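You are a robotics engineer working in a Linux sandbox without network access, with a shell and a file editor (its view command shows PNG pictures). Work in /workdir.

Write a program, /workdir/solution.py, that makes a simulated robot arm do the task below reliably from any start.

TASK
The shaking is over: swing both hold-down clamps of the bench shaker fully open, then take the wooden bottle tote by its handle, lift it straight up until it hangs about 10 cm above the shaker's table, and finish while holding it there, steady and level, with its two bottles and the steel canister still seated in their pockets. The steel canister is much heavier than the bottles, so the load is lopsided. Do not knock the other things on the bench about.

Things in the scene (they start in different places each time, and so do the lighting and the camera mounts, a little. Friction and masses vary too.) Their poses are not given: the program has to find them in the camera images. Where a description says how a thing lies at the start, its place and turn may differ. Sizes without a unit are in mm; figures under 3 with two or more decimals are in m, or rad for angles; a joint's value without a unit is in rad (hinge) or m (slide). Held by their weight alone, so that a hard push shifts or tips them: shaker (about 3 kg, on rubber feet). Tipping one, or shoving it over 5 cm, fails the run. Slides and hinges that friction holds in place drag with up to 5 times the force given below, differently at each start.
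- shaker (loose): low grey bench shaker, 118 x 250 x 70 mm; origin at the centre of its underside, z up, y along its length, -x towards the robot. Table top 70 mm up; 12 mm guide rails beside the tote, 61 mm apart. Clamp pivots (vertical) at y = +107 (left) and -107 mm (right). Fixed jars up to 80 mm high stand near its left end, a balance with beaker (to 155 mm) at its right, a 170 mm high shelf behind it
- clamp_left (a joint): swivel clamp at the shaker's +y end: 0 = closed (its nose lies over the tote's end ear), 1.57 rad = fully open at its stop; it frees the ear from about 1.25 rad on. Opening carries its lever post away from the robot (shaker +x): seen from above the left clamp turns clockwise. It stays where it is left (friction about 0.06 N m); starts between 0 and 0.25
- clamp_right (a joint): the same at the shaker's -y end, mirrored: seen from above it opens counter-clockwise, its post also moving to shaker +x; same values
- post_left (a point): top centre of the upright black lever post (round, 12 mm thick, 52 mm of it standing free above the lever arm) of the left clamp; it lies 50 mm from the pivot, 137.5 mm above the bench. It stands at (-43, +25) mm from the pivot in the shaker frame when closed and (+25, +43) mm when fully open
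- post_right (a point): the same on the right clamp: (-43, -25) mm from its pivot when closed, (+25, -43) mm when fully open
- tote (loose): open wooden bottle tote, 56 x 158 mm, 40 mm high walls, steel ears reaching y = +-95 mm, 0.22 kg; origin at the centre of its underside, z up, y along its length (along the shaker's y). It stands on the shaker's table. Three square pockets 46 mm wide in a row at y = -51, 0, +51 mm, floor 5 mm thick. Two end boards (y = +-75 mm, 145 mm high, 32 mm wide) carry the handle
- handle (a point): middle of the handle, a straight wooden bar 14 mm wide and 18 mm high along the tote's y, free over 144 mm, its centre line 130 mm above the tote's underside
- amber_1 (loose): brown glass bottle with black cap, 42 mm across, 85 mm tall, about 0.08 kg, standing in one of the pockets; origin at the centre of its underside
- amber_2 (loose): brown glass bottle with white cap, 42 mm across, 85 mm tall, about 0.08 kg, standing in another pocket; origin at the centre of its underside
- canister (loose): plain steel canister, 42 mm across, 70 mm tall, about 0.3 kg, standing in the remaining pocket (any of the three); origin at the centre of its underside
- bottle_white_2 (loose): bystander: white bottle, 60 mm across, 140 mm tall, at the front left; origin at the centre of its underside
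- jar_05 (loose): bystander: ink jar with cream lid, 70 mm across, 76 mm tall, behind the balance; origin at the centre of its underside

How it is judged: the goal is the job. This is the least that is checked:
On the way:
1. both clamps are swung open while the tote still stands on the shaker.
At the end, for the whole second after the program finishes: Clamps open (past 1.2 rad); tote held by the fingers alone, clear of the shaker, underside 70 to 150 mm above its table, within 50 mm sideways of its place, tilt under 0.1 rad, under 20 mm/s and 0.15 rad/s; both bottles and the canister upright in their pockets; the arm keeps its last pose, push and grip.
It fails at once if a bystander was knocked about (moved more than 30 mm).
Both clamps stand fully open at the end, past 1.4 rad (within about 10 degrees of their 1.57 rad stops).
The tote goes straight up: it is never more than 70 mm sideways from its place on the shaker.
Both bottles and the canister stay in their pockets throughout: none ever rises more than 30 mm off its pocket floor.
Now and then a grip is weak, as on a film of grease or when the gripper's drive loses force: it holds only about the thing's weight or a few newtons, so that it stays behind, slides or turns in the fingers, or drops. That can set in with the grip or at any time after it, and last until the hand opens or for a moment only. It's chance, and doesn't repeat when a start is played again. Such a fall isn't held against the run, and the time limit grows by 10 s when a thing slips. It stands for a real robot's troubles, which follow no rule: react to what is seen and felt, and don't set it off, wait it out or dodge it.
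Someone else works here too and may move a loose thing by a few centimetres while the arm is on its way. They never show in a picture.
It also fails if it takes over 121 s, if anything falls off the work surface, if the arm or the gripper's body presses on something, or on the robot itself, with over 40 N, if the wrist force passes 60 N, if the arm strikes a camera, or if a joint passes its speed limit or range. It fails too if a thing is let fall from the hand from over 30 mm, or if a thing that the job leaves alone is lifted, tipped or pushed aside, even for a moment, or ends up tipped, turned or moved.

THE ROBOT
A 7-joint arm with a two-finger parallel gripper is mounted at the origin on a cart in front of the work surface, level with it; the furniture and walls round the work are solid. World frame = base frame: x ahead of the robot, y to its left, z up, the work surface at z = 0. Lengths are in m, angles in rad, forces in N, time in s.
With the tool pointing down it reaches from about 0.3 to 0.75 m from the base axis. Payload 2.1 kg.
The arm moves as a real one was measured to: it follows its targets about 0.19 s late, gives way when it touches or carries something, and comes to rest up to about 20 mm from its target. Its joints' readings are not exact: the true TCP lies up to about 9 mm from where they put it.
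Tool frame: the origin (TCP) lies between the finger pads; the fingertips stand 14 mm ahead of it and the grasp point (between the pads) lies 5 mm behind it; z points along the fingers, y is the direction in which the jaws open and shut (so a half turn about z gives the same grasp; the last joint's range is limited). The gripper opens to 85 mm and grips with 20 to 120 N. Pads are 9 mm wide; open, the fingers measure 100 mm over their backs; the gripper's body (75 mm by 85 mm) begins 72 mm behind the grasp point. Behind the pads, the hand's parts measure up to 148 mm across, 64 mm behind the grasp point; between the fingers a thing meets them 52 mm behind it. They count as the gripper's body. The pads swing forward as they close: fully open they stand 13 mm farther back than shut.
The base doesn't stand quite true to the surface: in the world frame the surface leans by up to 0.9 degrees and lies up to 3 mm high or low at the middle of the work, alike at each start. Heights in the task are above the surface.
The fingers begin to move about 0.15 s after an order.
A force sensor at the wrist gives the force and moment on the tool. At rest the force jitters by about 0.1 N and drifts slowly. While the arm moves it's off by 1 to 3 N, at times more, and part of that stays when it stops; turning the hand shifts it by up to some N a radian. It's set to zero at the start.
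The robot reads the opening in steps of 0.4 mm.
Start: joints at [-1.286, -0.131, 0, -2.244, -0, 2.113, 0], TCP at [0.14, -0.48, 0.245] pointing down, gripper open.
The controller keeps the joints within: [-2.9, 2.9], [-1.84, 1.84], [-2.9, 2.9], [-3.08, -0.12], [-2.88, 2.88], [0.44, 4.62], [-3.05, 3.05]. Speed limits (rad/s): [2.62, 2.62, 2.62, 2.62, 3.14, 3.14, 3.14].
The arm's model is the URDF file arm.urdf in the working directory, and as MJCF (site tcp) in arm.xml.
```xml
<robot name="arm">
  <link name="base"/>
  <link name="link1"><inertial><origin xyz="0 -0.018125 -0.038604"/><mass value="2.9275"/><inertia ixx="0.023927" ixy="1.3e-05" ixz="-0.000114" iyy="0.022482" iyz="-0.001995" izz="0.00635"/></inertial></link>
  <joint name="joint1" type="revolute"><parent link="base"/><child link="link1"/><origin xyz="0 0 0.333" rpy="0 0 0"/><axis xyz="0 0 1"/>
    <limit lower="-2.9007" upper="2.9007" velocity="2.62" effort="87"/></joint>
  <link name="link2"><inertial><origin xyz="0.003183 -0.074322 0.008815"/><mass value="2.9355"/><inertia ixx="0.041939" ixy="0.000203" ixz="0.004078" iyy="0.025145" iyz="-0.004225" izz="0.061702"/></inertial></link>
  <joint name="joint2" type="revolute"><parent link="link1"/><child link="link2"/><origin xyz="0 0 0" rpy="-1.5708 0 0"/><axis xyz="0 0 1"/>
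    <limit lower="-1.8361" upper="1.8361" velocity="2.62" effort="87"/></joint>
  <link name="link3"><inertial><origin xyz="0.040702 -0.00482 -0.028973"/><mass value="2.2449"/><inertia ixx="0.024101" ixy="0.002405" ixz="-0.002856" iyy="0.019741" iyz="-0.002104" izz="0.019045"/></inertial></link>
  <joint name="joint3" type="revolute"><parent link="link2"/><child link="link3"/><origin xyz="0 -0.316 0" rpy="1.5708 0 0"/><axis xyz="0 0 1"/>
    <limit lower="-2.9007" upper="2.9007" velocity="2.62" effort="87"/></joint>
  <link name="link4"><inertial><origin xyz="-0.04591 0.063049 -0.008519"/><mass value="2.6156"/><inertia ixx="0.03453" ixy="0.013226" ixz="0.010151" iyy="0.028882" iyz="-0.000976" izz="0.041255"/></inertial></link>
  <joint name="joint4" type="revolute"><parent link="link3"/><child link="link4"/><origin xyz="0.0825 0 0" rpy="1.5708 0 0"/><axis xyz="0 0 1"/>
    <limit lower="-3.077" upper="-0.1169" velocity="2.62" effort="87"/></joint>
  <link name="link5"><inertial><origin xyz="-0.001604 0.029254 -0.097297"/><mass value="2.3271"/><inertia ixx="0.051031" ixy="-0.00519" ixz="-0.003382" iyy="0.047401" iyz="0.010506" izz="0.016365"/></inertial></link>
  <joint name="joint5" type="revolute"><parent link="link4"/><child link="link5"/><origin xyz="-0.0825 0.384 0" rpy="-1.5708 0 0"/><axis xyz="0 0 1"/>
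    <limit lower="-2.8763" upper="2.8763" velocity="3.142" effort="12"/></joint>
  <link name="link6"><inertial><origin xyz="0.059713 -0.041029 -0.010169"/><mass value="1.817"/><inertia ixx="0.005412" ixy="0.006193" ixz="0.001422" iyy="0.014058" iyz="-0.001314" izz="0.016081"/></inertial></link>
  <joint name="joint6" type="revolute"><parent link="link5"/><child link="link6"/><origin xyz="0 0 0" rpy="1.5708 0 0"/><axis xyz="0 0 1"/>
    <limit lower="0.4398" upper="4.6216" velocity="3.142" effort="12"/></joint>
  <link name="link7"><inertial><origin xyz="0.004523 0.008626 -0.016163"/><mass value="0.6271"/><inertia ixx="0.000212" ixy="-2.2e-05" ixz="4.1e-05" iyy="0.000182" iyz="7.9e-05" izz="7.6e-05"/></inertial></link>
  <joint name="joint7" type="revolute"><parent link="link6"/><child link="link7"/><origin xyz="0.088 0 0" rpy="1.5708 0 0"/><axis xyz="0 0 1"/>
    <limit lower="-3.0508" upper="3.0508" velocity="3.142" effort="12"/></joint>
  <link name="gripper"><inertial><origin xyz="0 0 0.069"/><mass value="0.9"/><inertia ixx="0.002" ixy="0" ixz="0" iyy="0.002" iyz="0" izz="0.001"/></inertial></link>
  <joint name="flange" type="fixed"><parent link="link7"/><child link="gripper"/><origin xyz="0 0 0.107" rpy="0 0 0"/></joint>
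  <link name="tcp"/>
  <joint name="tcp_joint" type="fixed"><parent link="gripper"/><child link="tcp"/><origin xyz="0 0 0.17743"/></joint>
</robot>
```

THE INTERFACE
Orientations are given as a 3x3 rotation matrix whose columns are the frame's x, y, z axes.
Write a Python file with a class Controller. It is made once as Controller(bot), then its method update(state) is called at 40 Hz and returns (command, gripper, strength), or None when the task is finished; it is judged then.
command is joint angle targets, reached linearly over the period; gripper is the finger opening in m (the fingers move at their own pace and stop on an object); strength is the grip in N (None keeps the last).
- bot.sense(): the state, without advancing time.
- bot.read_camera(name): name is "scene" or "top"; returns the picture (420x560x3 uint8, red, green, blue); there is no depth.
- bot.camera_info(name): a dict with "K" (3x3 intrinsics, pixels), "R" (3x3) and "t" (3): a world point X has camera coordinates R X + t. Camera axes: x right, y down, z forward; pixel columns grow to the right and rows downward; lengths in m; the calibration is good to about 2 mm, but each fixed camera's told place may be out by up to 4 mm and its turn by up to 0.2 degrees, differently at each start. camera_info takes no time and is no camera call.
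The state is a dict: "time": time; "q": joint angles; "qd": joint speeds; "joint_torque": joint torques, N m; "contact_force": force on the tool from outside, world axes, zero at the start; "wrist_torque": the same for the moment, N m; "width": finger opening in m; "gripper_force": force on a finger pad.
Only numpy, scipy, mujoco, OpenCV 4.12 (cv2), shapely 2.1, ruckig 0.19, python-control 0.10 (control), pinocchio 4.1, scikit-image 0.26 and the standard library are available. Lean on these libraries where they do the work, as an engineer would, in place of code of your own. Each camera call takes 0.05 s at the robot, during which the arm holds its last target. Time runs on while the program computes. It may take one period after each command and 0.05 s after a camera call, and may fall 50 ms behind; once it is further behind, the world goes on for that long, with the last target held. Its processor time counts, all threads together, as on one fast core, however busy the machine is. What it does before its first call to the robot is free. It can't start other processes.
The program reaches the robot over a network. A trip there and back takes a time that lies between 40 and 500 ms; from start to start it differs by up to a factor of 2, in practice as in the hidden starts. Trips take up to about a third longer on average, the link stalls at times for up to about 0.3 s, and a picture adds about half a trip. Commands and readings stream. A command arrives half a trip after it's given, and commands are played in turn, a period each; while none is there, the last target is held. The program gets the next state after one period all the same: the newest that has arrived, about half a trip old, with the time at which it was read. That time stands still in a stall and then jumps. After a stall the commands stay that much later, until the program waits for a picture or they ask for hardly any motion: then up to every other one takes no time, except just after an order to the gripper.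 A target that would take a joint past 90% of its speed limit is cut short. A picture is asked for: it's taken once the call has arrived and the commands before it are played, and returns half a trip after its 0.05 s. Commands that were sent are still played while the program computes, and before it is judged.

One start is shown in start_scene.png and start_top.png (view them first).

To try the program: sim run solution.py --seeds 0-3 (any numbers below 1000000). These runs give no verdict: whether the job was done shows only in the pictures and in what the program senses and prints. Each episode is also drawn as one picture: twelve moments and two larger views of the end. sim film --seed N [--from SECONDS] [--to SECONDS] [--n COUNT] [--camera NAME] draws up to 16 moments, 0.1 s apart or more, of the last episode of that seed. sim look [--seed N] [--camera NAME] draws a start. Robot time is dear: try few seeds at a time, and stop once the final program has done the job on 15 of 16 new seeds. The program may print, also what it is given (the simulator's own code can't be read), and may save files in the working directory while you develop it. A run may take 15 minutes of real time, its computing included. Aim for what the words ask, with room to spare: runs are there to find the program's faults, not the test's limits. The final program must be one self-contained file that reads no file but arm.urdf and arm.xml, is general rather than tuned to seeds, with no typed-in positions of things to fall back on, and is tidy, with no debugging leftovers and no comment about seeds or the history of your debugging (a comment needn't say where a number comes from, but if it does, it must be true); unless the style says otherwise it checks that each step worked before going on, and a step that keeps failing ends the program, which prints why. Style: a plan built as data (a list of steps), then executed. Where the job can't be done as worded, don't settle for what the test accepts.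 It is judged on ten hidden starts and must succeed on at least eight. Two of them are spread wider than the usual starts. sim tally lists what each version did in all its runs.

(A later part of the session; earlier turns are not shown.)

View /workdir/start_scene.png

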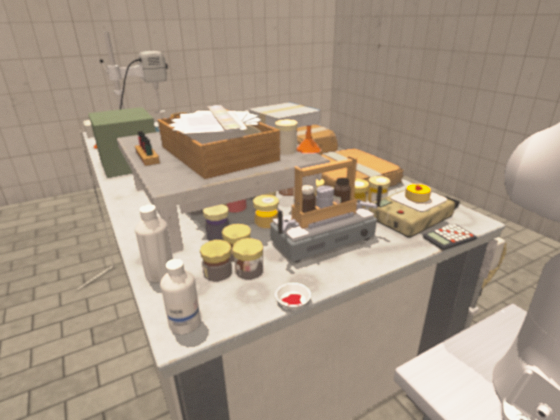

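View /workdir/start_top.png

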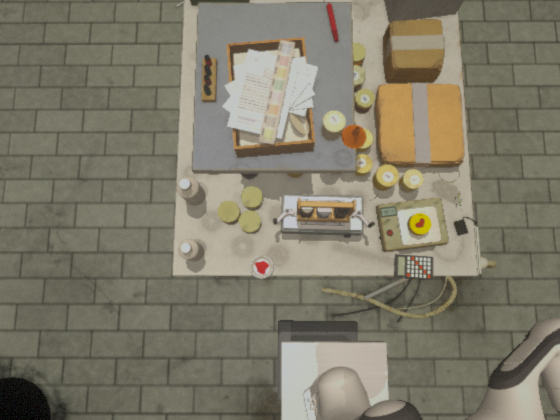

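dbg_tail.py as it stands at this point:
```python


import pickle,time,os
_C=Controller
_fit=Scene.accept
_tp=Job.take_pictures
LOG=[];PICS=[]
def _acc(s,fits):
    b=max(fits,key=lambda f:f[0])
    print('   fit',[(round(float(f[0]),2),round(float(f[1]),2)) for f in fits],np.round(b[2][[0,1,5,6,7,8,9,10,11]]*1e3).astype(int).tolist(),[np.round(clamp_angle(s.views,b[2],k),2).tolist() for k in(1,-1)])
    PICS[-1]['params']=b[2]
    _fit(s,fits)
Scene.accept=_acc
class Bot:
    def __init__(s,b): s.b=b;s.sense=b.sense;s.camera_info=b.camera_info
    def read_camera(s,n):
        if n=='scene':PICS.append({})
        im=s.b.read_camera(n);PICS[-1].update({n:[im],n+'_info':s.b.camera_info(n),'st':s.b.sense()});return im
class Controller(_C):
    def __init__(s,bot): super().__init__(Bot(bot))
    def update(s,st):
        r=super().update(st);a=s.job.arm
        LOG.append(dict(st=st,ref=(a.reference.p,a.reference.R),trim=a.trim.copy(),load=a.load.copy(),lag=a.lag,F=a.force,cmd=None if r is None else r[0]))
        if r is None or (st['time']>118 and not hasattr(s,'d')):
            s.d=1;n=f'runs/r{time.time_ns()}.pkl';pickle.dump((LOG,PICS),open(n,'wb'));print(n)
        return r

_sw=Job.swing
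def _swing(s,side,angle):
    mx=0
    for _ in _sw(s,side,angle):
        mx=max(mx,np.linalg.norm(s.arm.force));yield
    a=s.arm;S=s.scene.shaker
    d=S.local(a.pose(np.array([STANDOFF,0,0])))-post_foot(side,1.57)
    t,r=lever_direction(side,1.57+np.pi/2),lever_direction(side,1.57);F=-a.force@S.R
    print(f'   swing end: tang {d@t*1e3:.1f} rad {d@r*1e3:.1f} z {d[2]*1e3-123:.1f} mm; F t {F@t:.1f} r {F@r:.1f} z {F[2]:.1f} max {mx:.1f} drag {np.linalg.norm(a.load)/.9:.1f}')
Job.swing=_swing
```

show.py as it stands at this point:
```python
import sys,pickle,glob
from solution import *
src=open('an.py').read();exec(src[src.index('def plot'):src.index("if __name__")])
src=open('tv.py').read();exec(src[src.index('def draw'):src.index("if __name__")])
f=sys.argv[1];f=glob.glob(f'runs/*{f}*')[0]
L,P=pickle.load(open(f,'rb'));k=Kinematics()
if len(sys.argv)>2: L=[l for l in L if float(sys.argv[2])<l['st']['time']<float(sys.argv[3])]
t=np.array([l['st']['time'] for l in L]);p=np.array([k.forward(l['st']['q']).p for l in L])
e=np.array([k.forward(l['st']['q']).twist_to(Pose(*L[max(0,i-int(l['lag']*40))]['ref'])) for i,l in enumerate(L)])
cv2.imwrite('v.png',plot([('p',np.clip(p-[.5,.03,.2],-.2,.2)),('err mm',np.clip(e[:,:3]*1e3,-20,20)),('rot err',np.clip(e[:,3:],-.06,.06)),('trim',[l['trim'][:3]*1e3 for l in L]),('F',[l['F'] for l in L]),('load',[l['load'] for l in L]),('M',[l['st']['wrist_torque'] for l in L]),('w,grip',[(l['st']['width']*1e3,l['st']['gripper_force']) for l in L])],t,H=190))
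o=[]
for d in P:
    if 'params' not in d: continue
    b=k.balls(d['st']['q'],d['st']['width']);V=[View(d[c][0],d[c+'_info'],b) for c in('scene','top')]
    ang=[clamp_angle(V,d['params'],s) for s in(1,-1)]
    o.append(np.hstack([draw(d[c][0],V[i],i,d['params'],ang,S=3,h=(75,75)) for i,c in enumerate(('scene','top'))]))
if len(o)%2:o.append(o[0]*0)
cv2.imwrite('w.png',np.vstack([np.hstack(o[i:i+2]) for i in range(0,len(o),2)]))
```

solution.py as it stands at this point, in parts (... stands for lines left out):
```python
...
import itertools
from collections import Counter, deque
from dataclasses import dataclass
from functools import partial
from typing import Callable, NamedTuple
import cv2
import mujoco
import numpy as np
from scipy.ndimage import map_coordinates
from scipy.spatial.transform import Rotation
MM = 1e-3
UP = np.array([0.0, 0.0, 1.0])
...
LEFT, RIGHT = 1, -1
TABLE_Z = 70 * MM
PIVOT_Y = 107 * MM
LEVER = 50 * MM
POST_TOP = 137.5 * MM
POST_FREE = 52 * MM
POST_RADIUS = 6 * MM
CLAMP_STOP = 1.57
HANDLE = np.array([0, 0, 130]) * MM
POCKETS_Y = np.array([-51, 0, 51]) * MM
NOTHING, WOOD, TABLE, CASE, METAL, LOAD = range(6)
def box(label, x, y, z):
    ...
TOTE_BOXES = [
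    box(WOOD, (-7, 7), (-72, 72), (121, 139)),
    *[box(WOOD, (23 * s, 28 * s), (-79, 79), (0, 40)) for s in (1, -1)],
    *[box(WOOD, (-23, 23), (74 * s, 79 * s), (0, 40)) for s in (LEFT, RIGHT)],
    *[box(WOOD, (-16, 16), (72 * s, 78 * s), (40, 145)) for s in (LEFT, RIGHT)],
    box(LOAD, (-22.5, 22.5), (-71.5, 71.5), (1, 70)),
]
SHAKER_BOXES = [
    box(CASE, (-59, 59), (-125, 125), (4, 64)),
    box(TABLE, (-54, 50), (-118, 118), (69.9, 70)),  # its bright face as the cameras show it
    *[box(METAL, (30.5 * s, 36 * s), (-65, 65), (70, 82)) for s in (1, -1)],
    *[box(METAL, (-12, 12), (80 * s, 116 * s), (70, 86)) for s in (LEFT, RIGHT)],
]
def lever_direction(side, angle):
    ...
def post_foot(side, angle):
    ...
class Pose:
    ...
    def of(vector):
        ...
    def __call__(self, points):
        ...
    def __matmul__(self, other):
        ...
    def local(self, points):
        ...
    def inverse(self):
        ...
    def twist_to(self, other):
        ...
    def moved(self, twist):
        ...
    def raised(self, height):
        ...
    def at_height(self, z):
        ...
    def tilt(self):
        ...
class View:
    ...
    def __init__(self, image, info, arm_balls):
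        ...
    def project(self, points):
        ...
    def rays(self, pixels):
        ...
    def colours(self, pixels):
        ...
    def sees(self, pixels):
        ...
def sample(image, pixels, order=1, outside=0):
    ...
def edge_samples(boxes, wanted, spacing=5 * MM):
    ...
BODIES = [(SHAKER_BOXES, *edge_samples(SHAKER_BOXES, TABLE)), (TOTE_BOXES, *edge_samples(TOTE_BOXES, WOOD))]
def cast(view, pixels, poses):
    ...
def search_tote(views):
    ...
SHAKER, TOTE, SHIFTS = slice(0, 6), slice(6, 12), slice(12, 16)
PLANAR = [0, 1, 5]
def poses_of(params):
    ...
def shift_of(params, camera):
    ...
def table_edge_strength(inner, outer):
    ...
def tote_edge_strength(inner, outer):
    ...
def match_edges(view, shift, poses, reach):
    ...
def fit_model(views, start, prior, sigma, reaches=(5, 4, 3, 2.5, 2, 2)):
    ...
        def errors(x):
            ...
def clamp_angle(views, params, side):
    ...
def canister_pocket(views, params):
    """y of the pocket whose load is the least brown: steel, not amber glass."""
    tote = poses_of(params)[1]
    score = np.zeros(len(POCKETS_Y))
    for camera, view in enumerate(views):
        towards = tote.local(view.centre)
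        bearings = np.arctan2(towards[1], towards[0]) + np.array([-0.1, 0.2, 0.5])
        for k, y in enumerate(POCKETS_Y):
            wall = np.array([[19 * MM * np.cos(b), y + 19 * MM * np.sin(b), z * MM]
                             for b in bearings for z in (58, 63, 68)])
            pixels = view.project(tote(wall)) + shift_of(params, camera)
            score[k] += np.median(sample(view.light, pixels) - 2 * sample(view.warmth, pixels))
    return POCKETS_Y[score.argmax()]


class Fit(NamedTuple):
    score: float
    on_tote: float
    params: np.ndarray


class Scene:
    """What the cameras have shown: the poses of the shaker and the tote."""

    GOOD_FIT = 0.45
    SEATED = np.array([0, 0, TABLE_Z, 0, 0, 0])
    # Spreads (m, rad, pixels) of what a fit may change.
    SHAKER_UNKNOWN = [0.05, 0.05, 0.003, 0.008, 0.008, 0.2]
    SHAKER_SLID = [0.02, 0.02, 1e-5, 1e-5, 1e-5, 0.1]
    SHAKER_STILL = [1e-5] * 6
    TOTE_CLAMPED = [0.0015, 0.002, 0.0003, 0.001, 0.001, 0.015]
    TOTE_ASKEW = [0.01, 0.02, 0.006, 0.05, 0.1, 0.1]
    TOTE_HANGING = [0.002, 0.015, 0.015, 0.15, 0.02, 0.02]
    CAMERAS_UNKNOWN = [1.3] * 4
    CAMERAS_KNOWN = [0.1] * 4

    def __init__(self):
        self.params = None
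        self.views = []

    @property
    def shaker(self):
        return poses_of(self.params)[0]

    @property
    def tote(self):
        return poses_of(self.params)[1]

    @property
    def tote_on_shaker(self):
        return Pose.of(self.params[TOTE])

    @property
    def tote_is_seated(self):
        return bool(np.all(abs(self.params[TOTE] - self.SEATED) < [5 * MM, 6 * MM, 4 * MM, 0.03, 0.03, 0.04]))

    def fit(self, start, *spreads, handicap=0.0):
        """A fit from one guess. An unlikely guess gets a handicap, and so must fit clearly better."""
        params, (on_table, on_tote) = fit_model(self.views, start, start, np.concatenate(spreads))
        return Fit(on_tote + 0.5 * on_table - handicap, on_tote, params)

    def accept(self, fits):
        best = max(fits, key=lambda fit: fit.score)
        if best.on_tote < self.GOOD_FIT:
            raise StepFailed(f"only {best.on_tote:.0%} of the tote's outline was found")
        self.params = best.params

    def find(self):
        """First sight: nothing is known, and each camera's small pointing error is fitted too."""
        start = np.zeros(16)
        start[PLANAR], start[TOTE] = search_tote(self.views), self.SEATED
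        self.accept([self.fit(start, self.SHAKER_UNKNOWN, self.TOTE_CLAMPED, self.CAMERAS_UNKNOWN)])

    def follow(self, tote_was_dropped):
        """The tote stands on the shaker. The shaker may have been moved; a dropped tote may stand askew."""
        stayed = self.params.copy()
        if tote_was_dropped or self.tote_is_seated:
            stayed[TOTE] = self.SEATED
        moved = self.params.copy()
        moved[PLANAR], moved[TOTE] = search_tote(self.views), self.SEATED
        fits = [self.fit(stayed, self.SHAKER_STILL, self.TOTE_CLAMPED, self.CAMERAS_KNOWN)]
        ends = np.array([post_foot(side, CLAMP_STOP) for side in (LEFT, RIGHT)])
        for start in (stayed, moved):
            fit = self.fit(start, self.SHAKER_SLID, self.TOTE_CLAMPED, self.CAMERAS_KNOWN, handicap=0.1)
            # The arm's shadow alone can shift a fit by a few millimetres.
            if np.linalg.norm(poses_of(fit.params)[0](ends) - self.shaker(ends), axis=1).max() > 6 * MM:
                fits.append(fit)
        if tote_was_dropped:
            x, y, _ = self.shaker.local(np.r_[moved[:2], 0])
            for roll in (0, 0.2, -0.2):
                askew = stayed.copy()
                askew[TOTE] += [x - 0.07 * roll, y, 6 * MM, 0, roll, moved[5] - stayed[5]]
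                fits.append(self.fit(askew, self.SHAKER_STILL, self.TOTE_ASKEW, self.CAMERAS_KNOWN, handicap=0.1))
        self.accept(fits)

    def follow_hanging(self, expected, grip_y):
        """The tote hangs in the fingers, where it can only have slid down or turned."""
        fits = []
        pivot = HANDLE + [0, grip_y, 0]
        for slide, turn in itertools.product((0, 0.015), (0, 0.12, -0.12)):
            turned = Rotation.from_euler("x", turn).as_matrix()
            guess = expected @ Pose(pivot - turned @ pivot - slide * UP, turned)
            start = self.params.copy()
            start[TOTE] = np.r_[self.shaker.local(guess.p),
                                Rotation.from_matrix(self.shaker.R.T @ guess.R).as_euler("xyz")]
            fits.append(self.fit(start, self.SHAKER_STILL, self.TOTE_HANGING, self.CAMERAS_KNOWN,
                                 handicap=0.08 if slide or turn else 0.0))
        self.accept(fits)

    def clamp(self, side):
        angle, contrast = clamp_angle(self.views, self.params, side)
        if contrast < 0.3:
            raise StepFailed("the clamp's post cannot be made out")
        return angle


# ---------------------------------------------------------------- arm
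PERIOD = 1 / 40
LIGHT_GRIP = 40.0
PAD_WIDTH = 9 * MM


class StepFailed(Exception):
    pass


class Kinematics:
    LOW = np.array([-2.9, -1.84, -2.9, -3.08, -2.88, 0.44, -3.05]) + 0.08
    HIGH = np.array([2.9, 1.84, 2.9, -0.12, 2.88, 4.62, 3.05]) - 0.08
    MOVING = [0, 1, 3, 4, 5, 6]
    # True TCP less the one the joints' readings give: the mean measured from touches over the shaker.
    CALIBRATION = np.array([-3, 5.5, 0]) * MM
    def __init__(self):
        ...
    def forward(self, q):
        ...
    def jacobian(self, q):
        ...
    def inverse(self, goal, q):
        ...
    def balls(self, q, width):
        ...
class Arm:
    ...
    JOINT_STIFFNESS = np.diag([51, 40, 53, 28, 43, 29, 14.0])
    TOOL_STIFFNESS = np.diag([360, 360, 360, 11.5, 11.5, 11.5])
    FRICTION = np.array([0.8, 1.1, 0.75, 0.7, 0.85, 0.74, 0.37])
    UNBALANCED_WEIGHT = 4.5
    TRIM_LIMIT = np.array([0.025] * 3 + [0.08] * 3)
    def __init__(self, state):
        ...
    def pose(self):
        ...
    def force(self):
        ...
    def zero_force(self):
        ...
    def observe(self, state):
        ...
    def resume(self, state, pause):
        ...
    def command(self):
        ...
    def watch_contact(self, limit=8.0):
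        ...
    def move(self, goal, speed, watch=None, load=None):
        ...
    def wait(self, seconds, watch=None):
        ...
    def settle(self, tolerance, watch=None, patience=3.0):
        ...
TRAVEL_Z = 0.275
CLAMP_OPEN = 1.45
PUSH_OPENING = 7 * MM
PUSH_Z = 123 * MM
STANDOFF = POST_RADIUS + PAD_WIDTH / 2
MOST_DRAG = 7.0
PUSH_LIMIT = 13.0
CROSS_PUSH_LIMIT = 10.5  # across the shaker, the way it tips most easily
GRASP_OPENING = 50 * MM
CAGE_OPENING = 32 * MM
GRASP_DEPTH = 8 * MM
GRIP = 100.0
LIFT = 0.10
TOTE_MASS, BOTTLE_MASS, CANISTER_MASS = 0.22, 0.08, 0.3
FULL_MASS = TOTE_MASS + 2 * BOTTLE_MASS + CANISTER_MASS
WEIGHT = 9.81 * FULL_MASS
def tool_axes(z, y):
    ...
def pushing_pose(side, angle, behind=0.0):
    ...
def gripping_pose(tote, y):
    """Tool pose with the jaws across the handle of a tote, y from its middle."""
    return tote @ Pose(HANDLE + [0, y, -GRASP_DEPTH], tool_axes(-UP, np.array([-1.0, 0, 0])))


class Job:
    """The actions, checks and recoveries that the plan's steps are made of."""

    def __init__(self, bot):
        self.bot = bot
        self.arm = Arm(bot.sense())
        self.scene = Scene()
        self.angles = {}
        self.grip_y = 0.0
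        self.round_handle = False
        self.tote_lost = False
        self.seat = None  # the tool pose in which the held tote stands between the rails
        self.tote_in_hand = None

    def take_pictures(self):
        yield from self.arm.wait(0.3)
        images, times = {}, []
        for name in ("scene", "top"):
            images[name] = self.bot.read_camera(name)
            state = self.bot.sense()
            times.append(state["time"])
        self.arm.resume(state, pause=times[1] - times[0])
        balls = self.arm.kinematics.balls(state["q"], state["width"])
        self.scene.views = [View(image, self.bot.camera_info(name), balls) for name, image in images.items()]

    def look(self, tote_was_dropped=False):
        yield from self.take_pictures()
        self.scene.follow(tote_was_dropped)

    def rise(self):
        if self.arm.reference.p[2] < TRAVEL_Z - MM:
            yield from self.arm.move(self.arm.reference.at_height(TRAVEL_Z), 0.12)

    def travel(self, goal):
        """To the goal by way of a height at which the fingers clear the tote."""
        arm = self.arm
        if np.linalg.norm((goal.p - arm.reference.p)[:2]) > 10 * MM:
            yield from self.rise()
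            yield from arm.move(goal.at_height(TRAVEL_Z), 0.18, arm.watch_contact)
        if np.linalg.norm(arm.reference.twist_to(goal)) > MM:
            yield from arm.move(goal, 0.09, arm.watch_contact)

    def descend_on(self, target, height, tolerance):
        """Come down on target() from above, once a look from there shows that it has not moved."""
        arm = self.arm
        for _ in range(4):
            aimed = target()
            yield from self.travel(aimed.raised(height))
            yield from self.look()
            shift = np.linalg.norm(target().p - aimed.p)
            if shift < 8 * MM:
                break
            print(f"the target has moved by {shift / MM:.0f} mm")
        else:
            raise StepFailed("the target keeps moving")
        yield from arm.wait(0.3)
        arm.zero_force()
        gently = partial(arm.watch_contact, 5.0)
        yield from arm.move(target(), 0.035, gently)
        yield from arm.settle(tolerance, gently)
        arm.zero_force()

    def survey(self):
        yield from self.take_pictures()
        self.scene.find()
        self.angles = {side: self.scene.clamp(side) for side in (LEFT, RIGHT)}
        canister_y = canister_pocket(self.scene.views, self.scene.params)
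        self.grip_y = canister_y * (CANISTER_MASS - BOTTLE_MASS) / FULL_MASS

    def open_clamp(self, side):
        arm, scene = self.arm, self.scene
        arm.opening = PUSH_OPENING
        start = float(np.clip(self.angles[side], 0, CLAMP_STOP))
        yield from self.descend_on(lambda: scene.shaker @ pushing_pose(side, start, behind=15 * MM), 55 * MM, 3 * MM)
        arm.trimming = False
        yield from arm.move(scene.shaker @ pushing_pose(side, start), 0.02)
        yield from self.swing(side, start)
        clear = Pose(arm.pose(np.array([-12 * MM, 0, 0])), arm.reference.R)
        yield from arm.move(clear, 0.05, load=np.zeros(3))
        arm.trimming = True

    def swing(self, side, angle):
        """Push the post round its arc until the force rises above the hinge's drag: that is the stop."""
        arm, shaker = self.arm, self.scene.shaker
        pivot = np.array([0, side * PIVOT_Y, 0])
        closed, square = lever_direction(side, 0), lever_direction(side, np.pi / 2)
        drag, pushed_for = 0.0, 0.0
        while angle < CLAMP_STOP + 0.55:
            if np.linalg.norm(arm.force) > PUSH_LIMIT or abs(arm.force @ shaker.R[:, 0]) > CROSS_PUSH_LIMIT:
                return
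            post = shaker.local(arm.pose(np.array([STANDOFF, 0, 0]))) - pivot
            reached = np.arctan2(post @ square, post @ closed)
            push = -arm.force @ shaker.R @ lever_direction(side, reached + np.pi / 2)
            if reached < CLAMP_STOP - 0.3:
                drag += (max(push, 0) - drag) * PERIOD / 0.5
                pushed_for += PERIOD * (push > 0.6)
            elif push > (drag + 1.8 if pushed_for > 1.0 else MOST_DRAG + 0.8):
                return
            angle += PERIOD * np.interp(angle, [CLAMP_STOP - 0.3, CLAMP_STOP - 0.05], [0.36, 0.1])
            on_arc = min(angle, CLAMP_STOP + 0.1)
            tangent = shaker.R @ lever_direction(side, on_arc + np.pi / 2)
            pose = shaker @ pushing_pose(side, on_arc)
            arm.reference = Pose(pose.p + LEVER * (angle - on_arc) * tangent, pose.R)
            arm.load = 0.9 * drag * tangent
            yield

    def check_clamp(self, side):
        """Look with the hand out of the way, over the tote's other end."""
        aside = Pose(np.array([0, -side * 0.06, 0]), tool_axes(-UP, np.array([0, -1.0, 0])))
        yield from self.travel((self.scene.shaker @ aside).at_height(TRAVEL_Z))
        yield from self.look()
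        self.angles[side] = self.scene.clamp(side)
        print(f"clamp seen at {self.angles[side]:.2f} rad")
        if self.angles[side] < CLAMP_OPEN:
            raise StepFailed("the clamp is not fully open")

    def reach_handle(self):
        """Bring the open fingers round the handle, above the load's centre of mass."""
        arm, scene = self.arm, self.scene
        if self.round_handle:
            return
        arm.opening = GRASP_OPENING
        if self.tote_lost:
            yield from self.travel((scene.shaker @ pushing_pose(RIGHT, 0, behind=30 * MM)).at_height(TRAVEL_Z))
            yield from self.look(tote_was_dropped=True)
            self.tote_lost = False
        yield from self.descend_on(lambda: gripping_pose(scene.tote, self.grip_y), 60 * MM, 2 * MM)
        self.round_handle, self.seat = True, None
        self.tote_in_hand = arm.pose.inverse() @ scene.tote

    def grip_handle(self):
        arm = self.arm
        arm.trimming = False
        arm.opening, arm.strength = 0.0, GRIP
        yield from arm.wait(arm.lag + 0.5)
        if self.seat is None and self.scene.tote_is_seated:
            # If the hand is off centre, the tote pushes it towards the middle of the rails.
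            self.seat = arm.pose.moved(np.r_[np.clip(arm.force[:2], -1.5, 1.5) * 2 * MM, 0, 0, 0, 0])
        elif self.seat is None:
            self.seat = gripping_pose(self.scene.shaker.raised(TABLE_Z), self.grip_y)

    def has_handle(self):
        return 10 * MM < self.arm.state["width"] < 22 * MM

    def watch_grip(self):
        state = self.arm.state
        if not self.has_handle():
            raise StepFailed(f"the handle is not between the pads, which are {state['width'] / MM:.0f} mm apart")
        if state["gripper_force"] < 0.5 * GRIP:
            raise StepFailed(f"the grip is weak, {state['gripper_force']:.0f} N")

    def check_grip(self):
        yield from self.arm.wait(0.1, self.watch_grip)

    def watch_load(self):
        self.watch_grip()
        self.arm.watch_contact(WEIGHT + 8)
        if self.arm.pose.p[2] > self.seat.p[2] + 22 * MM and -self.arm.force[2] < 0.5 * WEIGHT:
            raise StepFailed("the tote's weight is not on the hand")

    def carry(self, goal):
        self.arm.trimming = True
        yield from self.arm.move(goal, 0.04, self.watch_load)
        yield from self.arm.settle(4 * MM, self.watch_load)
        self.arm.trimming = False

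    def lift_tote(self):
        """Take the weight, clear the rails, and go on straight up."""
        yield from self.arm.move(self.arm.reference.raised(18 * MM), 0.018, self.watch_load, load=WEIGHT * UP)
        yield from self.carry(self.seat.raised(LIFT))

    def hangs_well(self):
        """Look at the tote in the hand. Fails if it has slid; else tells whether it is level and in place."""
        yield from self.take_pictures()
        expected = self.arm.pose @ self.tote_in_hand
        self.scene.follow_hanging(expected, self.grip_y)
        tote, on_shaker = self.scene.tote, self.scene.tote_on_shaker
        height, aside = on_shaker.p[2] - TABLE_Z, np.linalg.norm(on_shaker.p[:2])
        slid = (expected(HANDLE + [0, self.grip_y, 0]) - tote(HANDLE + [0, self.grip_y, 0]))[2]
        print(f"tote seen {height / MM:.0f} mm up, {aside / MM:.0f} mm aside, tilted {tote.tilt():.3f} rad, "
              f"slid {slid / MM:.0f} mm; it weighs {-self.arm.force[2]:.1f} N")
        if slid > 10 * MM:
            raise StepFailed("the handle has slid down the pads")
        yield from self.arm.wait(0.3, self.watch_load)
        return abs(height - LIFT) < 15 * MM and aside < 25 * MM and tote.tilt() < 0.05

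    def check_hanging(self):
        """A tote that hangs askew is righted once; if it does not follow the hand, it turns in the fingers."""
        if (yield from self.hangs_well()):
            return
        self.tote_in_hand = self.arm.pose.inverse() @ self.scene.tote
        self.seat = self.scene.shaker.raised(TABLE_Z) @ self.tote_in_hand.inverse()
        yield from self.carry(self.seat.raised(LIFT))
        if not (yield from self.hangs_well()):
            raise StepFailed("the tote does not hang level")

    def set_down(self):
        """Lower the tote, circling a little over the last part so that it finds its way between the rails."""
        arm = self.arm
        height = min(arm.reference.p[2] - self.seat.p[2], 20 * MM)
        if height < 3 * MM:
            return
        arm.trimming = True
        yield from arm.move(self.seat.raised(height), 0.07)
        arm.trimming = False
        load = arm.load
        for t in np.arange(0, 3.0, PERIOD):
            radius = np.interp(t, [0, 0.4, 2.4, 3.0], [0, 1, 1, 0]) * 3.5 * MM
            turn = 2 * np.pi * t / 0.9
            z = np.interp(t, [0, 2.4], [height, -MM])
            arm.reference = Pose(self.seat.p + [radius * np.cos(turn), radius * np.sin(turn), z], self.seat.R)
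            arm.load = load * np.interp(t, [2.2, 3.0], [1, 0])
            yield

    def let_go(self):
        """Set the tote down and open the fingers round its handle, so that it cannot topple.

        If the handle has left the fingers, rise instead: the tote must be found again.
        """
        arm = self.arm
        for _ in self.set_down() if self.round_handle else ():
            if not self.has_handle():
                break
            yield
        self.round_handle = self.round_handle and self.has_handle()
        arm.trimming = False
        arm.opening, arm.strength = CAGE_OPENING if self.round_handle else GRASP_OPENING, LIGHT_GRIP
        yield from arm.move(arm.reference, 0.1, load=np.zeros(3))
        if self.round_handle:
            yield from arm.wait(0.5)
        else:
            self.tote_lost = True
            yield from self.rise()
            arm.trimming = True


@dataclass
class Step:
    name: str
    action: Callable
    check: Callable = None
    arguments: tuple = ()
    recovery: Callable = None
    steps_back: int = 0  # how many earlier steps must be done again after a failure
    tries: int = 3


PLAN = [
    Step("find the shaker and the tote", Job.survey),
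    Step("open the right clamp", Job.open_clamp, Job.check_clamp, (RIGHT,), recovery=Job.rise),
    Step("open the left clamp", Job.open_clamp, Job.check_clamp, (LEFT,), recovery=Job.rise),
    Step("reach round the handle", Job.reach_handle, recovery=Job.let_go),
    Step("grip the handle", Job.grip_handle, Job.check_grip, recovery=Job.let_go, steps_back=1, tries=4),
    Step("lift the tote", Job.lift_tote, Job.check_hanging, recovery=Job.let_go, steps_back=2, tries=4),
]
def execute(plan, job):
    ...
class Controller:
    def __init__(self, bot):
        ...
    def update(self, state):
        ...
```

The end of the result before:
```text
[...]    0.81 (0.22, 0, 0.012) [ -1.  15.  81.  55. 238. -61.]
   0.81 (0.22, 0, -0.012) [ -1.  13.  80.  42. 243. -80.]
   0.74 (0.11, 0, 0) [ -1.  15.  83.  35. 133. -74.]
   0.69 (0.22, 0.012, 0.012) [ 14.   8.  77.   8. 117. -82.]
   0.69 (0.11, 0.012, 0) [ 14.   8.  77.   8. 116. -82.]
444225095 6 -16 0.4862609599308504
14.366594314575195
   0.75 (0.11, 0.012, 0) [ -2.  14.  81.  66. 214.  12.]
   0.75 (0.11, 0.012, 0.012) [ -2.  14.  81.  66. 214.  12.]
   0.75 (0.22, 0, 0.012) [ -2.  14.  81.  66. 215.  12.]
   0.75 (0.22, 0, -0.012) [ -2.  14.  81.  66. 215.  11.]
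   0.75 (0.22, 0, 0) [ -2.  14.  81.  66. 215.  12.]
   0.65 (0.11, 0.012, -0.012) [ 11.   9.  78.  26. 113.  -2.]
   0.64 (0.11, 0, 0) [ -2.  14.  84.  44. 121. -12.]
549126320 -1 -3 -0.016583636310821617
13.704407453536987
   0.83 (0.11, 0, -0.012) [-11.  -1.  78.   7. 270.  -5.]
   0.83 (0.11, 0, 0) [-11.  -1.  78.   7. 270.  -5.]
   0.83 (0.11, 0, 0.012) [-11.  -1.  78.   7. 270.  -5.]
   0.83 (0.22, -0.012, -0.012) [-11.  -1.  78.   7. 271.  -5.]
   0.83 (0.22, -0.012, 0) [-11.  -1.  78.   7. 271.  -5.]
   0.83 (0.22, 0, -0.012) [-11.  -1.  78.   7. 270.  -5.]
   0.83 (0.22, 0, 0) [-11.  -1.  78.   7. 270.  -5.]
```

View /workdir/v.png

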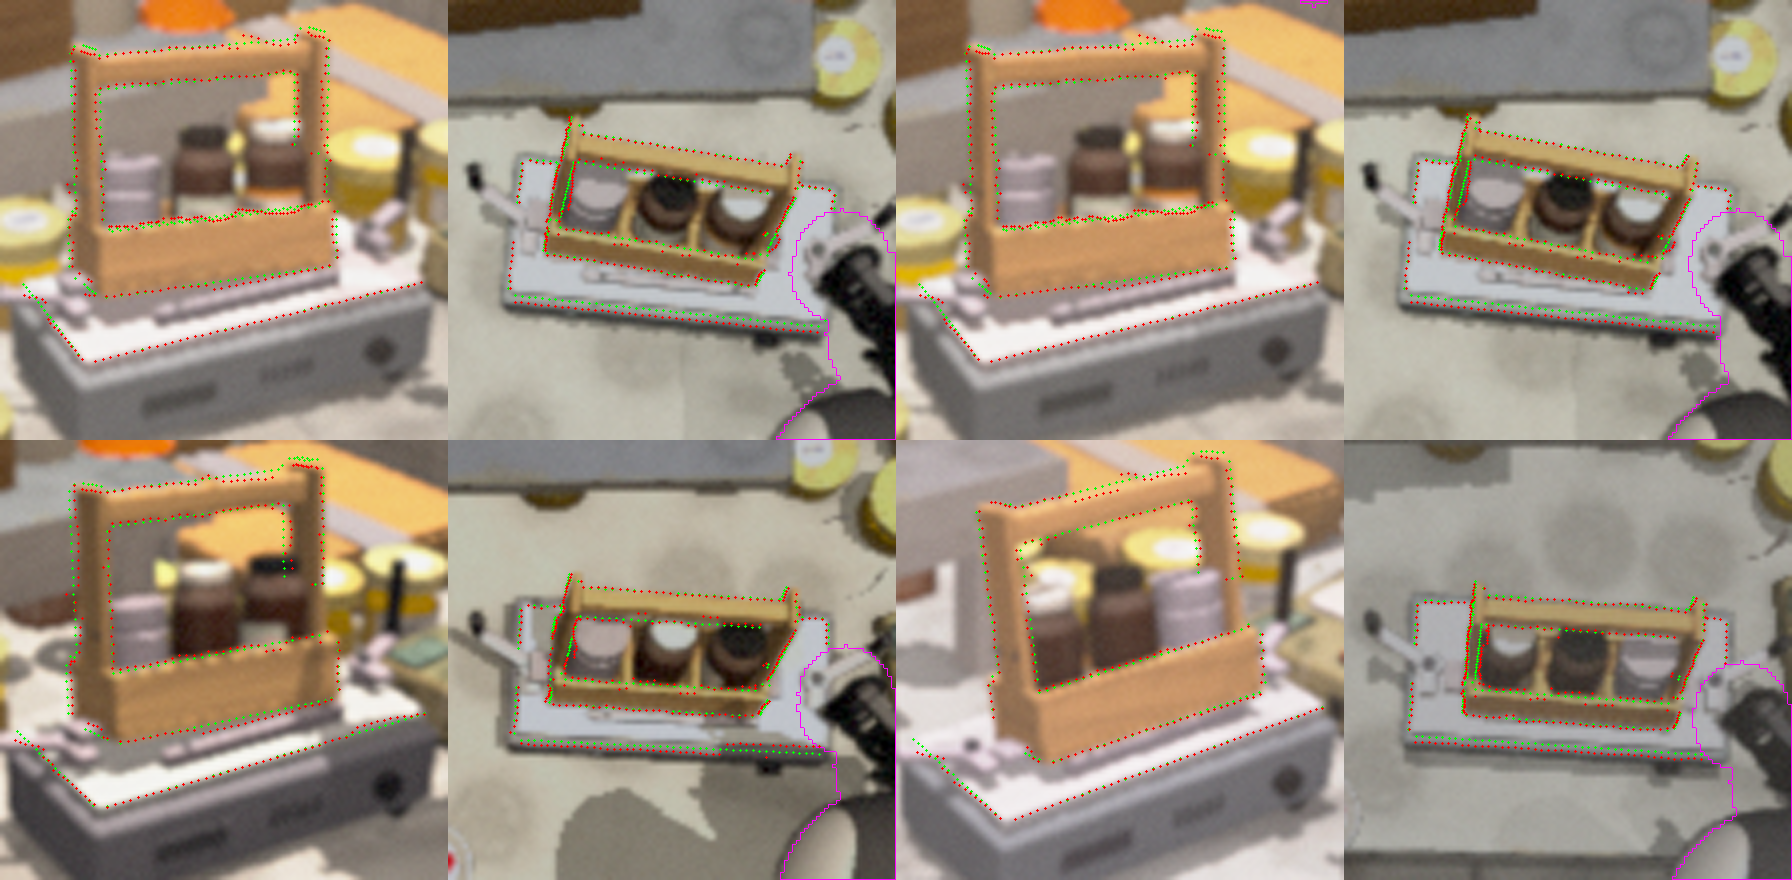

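```bash
cd /workdir; python - <<'E'
exec(open('/workdir/ed.py').read())
rep('''            x, y, _ = self.shaker.local''','''                fits.append(self.fit(askew''','''            shifts = np.array([(0, 0), (10, 0), (-10, 0), (0, 12), (0, -12)]) * MM
            for roll, (x, y) in itertools.product((0, 0.12, -0.12, 0.24, -0.24), shifts):
                askew = stayed.copy()
                askew[TOTE] += [x, y, 7 * MM, 0, roll, 0]
''')
sub("TOTE_ASKEW = [0.01, 0.02, 0.006, 0.05, 0.1, 0.1]","TOTE_ASKEW = [0.02, 0.02, 0.006, 0.06, 0.2, 0.15]")
sub("np.array([-3, 5.5, 0])","np.array([-4.5, 5.5, 0])")
sub('''            self.tote_lost = False
        yield from self.descend_on''','''            self.tote_lost = False
        arm.opening = GRASP_OPENING if scene.tote_is_seated else WIDE_OPENING
        yield from self.descend_on''')
sub('''        arm.opening = GRASP_OPENING
        if self.tote_lost''','''        if self.tote_lost''')
sub("CAGE_OPENING = 32","WIDE_OPENING = 75 * MM\nCAGE_OPENING = 32")
sub("CAGE_OPENING if self.round_handle else GRASP_OPENING","CAGE_OPENING if self.round_handle else WIDE_OPENING")
sub('''    def travel(self''','''    def retreat(self):
        yield from self.rise()
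        yield from self.arm.wait(self.arm.lag)

    def travel(self''')
s=s.replace("recovery=Job.rise","recovery=Job.retreat")
sub('''            self.tote_lost = True
            yield from self.rise()''','''            self.tote_lost = True
            yield from self.retreat()''')
sub('''        yield from self.arm.move(self.arm.reference.raised(18 * MM), 0.018, self.watch_load, load=WEIGHT * UP)
''','''        here = self.arm.reference
        foot = self.seat if np.linalg.norm(here.p - self.seat.p) < 8 * MM else here
        yield from self.arm.move(foot.raised(18 * MM), 0.018, self.watch_load, load=WEIGHT * UP)
''')
sub('''        height = min(arm.reference.p[2] - self.seat.p[2], 20 * MM)
        if height < 3 * MM:
            return
''','''        if arm.load[2] < 0.2 * WEIGHT:
            return
        height = np.clip(arm.reference.p[2] - self.seat.p[2], 0, 20 * MM)
''')
sub('''for name in ("scene", "top"):''','''for name in ("top", "scene"):''')
save()
E
sed -i "s/if n=='scene':PICS/if n=='top':PICS/" dbg_tail.py
sed -i "s/print('   fit',\[(round(float(f\[0\]),2),round(float(f\[1\]),2)) for f in fits\]/print('   fit',[(round(float(f[0]),2),round(float(f[1]),2)) for f in sorted(fits,key=lambda f:-f[0])[:3]]/" dbg_tail.py
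sed -i "s/in('scene','top')/in('top','scene')/; s/enumerate(('scene','top'))/enumerate(('top','scene'))/" show.py
cat solution.py dbg_tail.py inj_tail.py > inj.py; sim run inj.py --seeds 4-5 | grep -v "printed" | awk '/^seed/{p=0;print} /peaks/{print} /open the left/{p=1} p'
```

```text
seed 4: ran (80.09 s, 3.83 s of it while the program computed)
  peaks (forces smoothed over 0.04 s; joint_speed as a share of its limit): {'wrist_N': 9.78, 'joint_speed': 0.62}
    42.8 s: done: open the left clamp
       fit [(1.18, 0.76)] [551, 43, -135, 0, 0, 70, 0, 0, -1] [[1.56, 2.68], [1.58, 2.76]]
    51.1 s: done: reach round the handle
    52.4 s: done: grip the handle
    58.4 s: failed to lift the tote: INJECTED: left with an ear on the hub
       fit [(1.07, 0.83), (1.06, 0.82), (1.06, 0.82)] [551, 43, -135, -2, 15, 78, 87, 22, 6] [[1.56, 2.57], [1.58, 2.65]]
       fit [(1.07, 0.66), (0.45, 0.49)] [551, 43, -135, -2, 15, 78, 87, 22, 4] [[1.56, 2.62], [1.57, 0.86]]
    71.0 s: done: reach round the handle
    72.4 s: done: grip the handle
       fit [(1.17, 0.74), (1.11, 0.75), (1.09, 0.74)] [551, 43, -135, -2, 1, 171, 2, 3, 7] [[1.56, 2.54], [1.53, 1.26]]
    tote seen 101 mm up, 2 mm aside, tilted 0.012 rad, slid 2 mm; it weighs 6.6 N
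    78.3 s: done: lift the tote
    runs/r1799221622405941592.pkl
seed 5: ran (82.34 s, 4.07 s of it while the program computed)
  peaks (forces smoothed over 0.04 s; joint_speed as a share of its limit): {'wrist_N': 7.89, 'joint_speed': 0.64}
    43.4 s: done: open the left clamp
       fit [(1.08, 0.63)] [515, 30, -66, 1, 0, 70, 0, 0, 2] [[1.6, 2.13], [1.56, 1.87]]
    51.4 s: done: reach round the handle
    52.9 s: done: grip the handle
    58.8 s: failed to lift the tote: INJECTED: left with an ear on the hub
       fit [(0.99, 0.75), (0.98, 0.74), (0.98, 0.74)] [515, 30, -66, -1, 15, 78, 84, 18, 22] [[1.6, 2.56], [1.56, 1.76]]
       fit [(1.15, 0.69), (0.44, 0.43)] [515, 30, -66, -1, 15, 78, 84, 18, 25] [[1.59, 2.48], [1.55, 1.23]]
    72.5 s: done: reach round the handle
    74.0 s: done: grip the handle
       fit [(1.19, 0.74), (1.11, 0.74), (1.09, 0.71)] [515, 30, -66, -1, 3, 170, 18, 2, 11] [[1.58, 2.17], [1.56, 1.25]]
    tote seen 100 mm up, 3 mm aside, tilted 0.024 rad, slid 1 mm; it weighs 7.6 N
    80.5 s: done: lift the tote
    runs/r1799221638237104071.pkl
seed 4 drawn, picture: /workdir/pics/film_34_4.png
seed 5 drawn, picture: /workdir/pics/film_34_5.png
```

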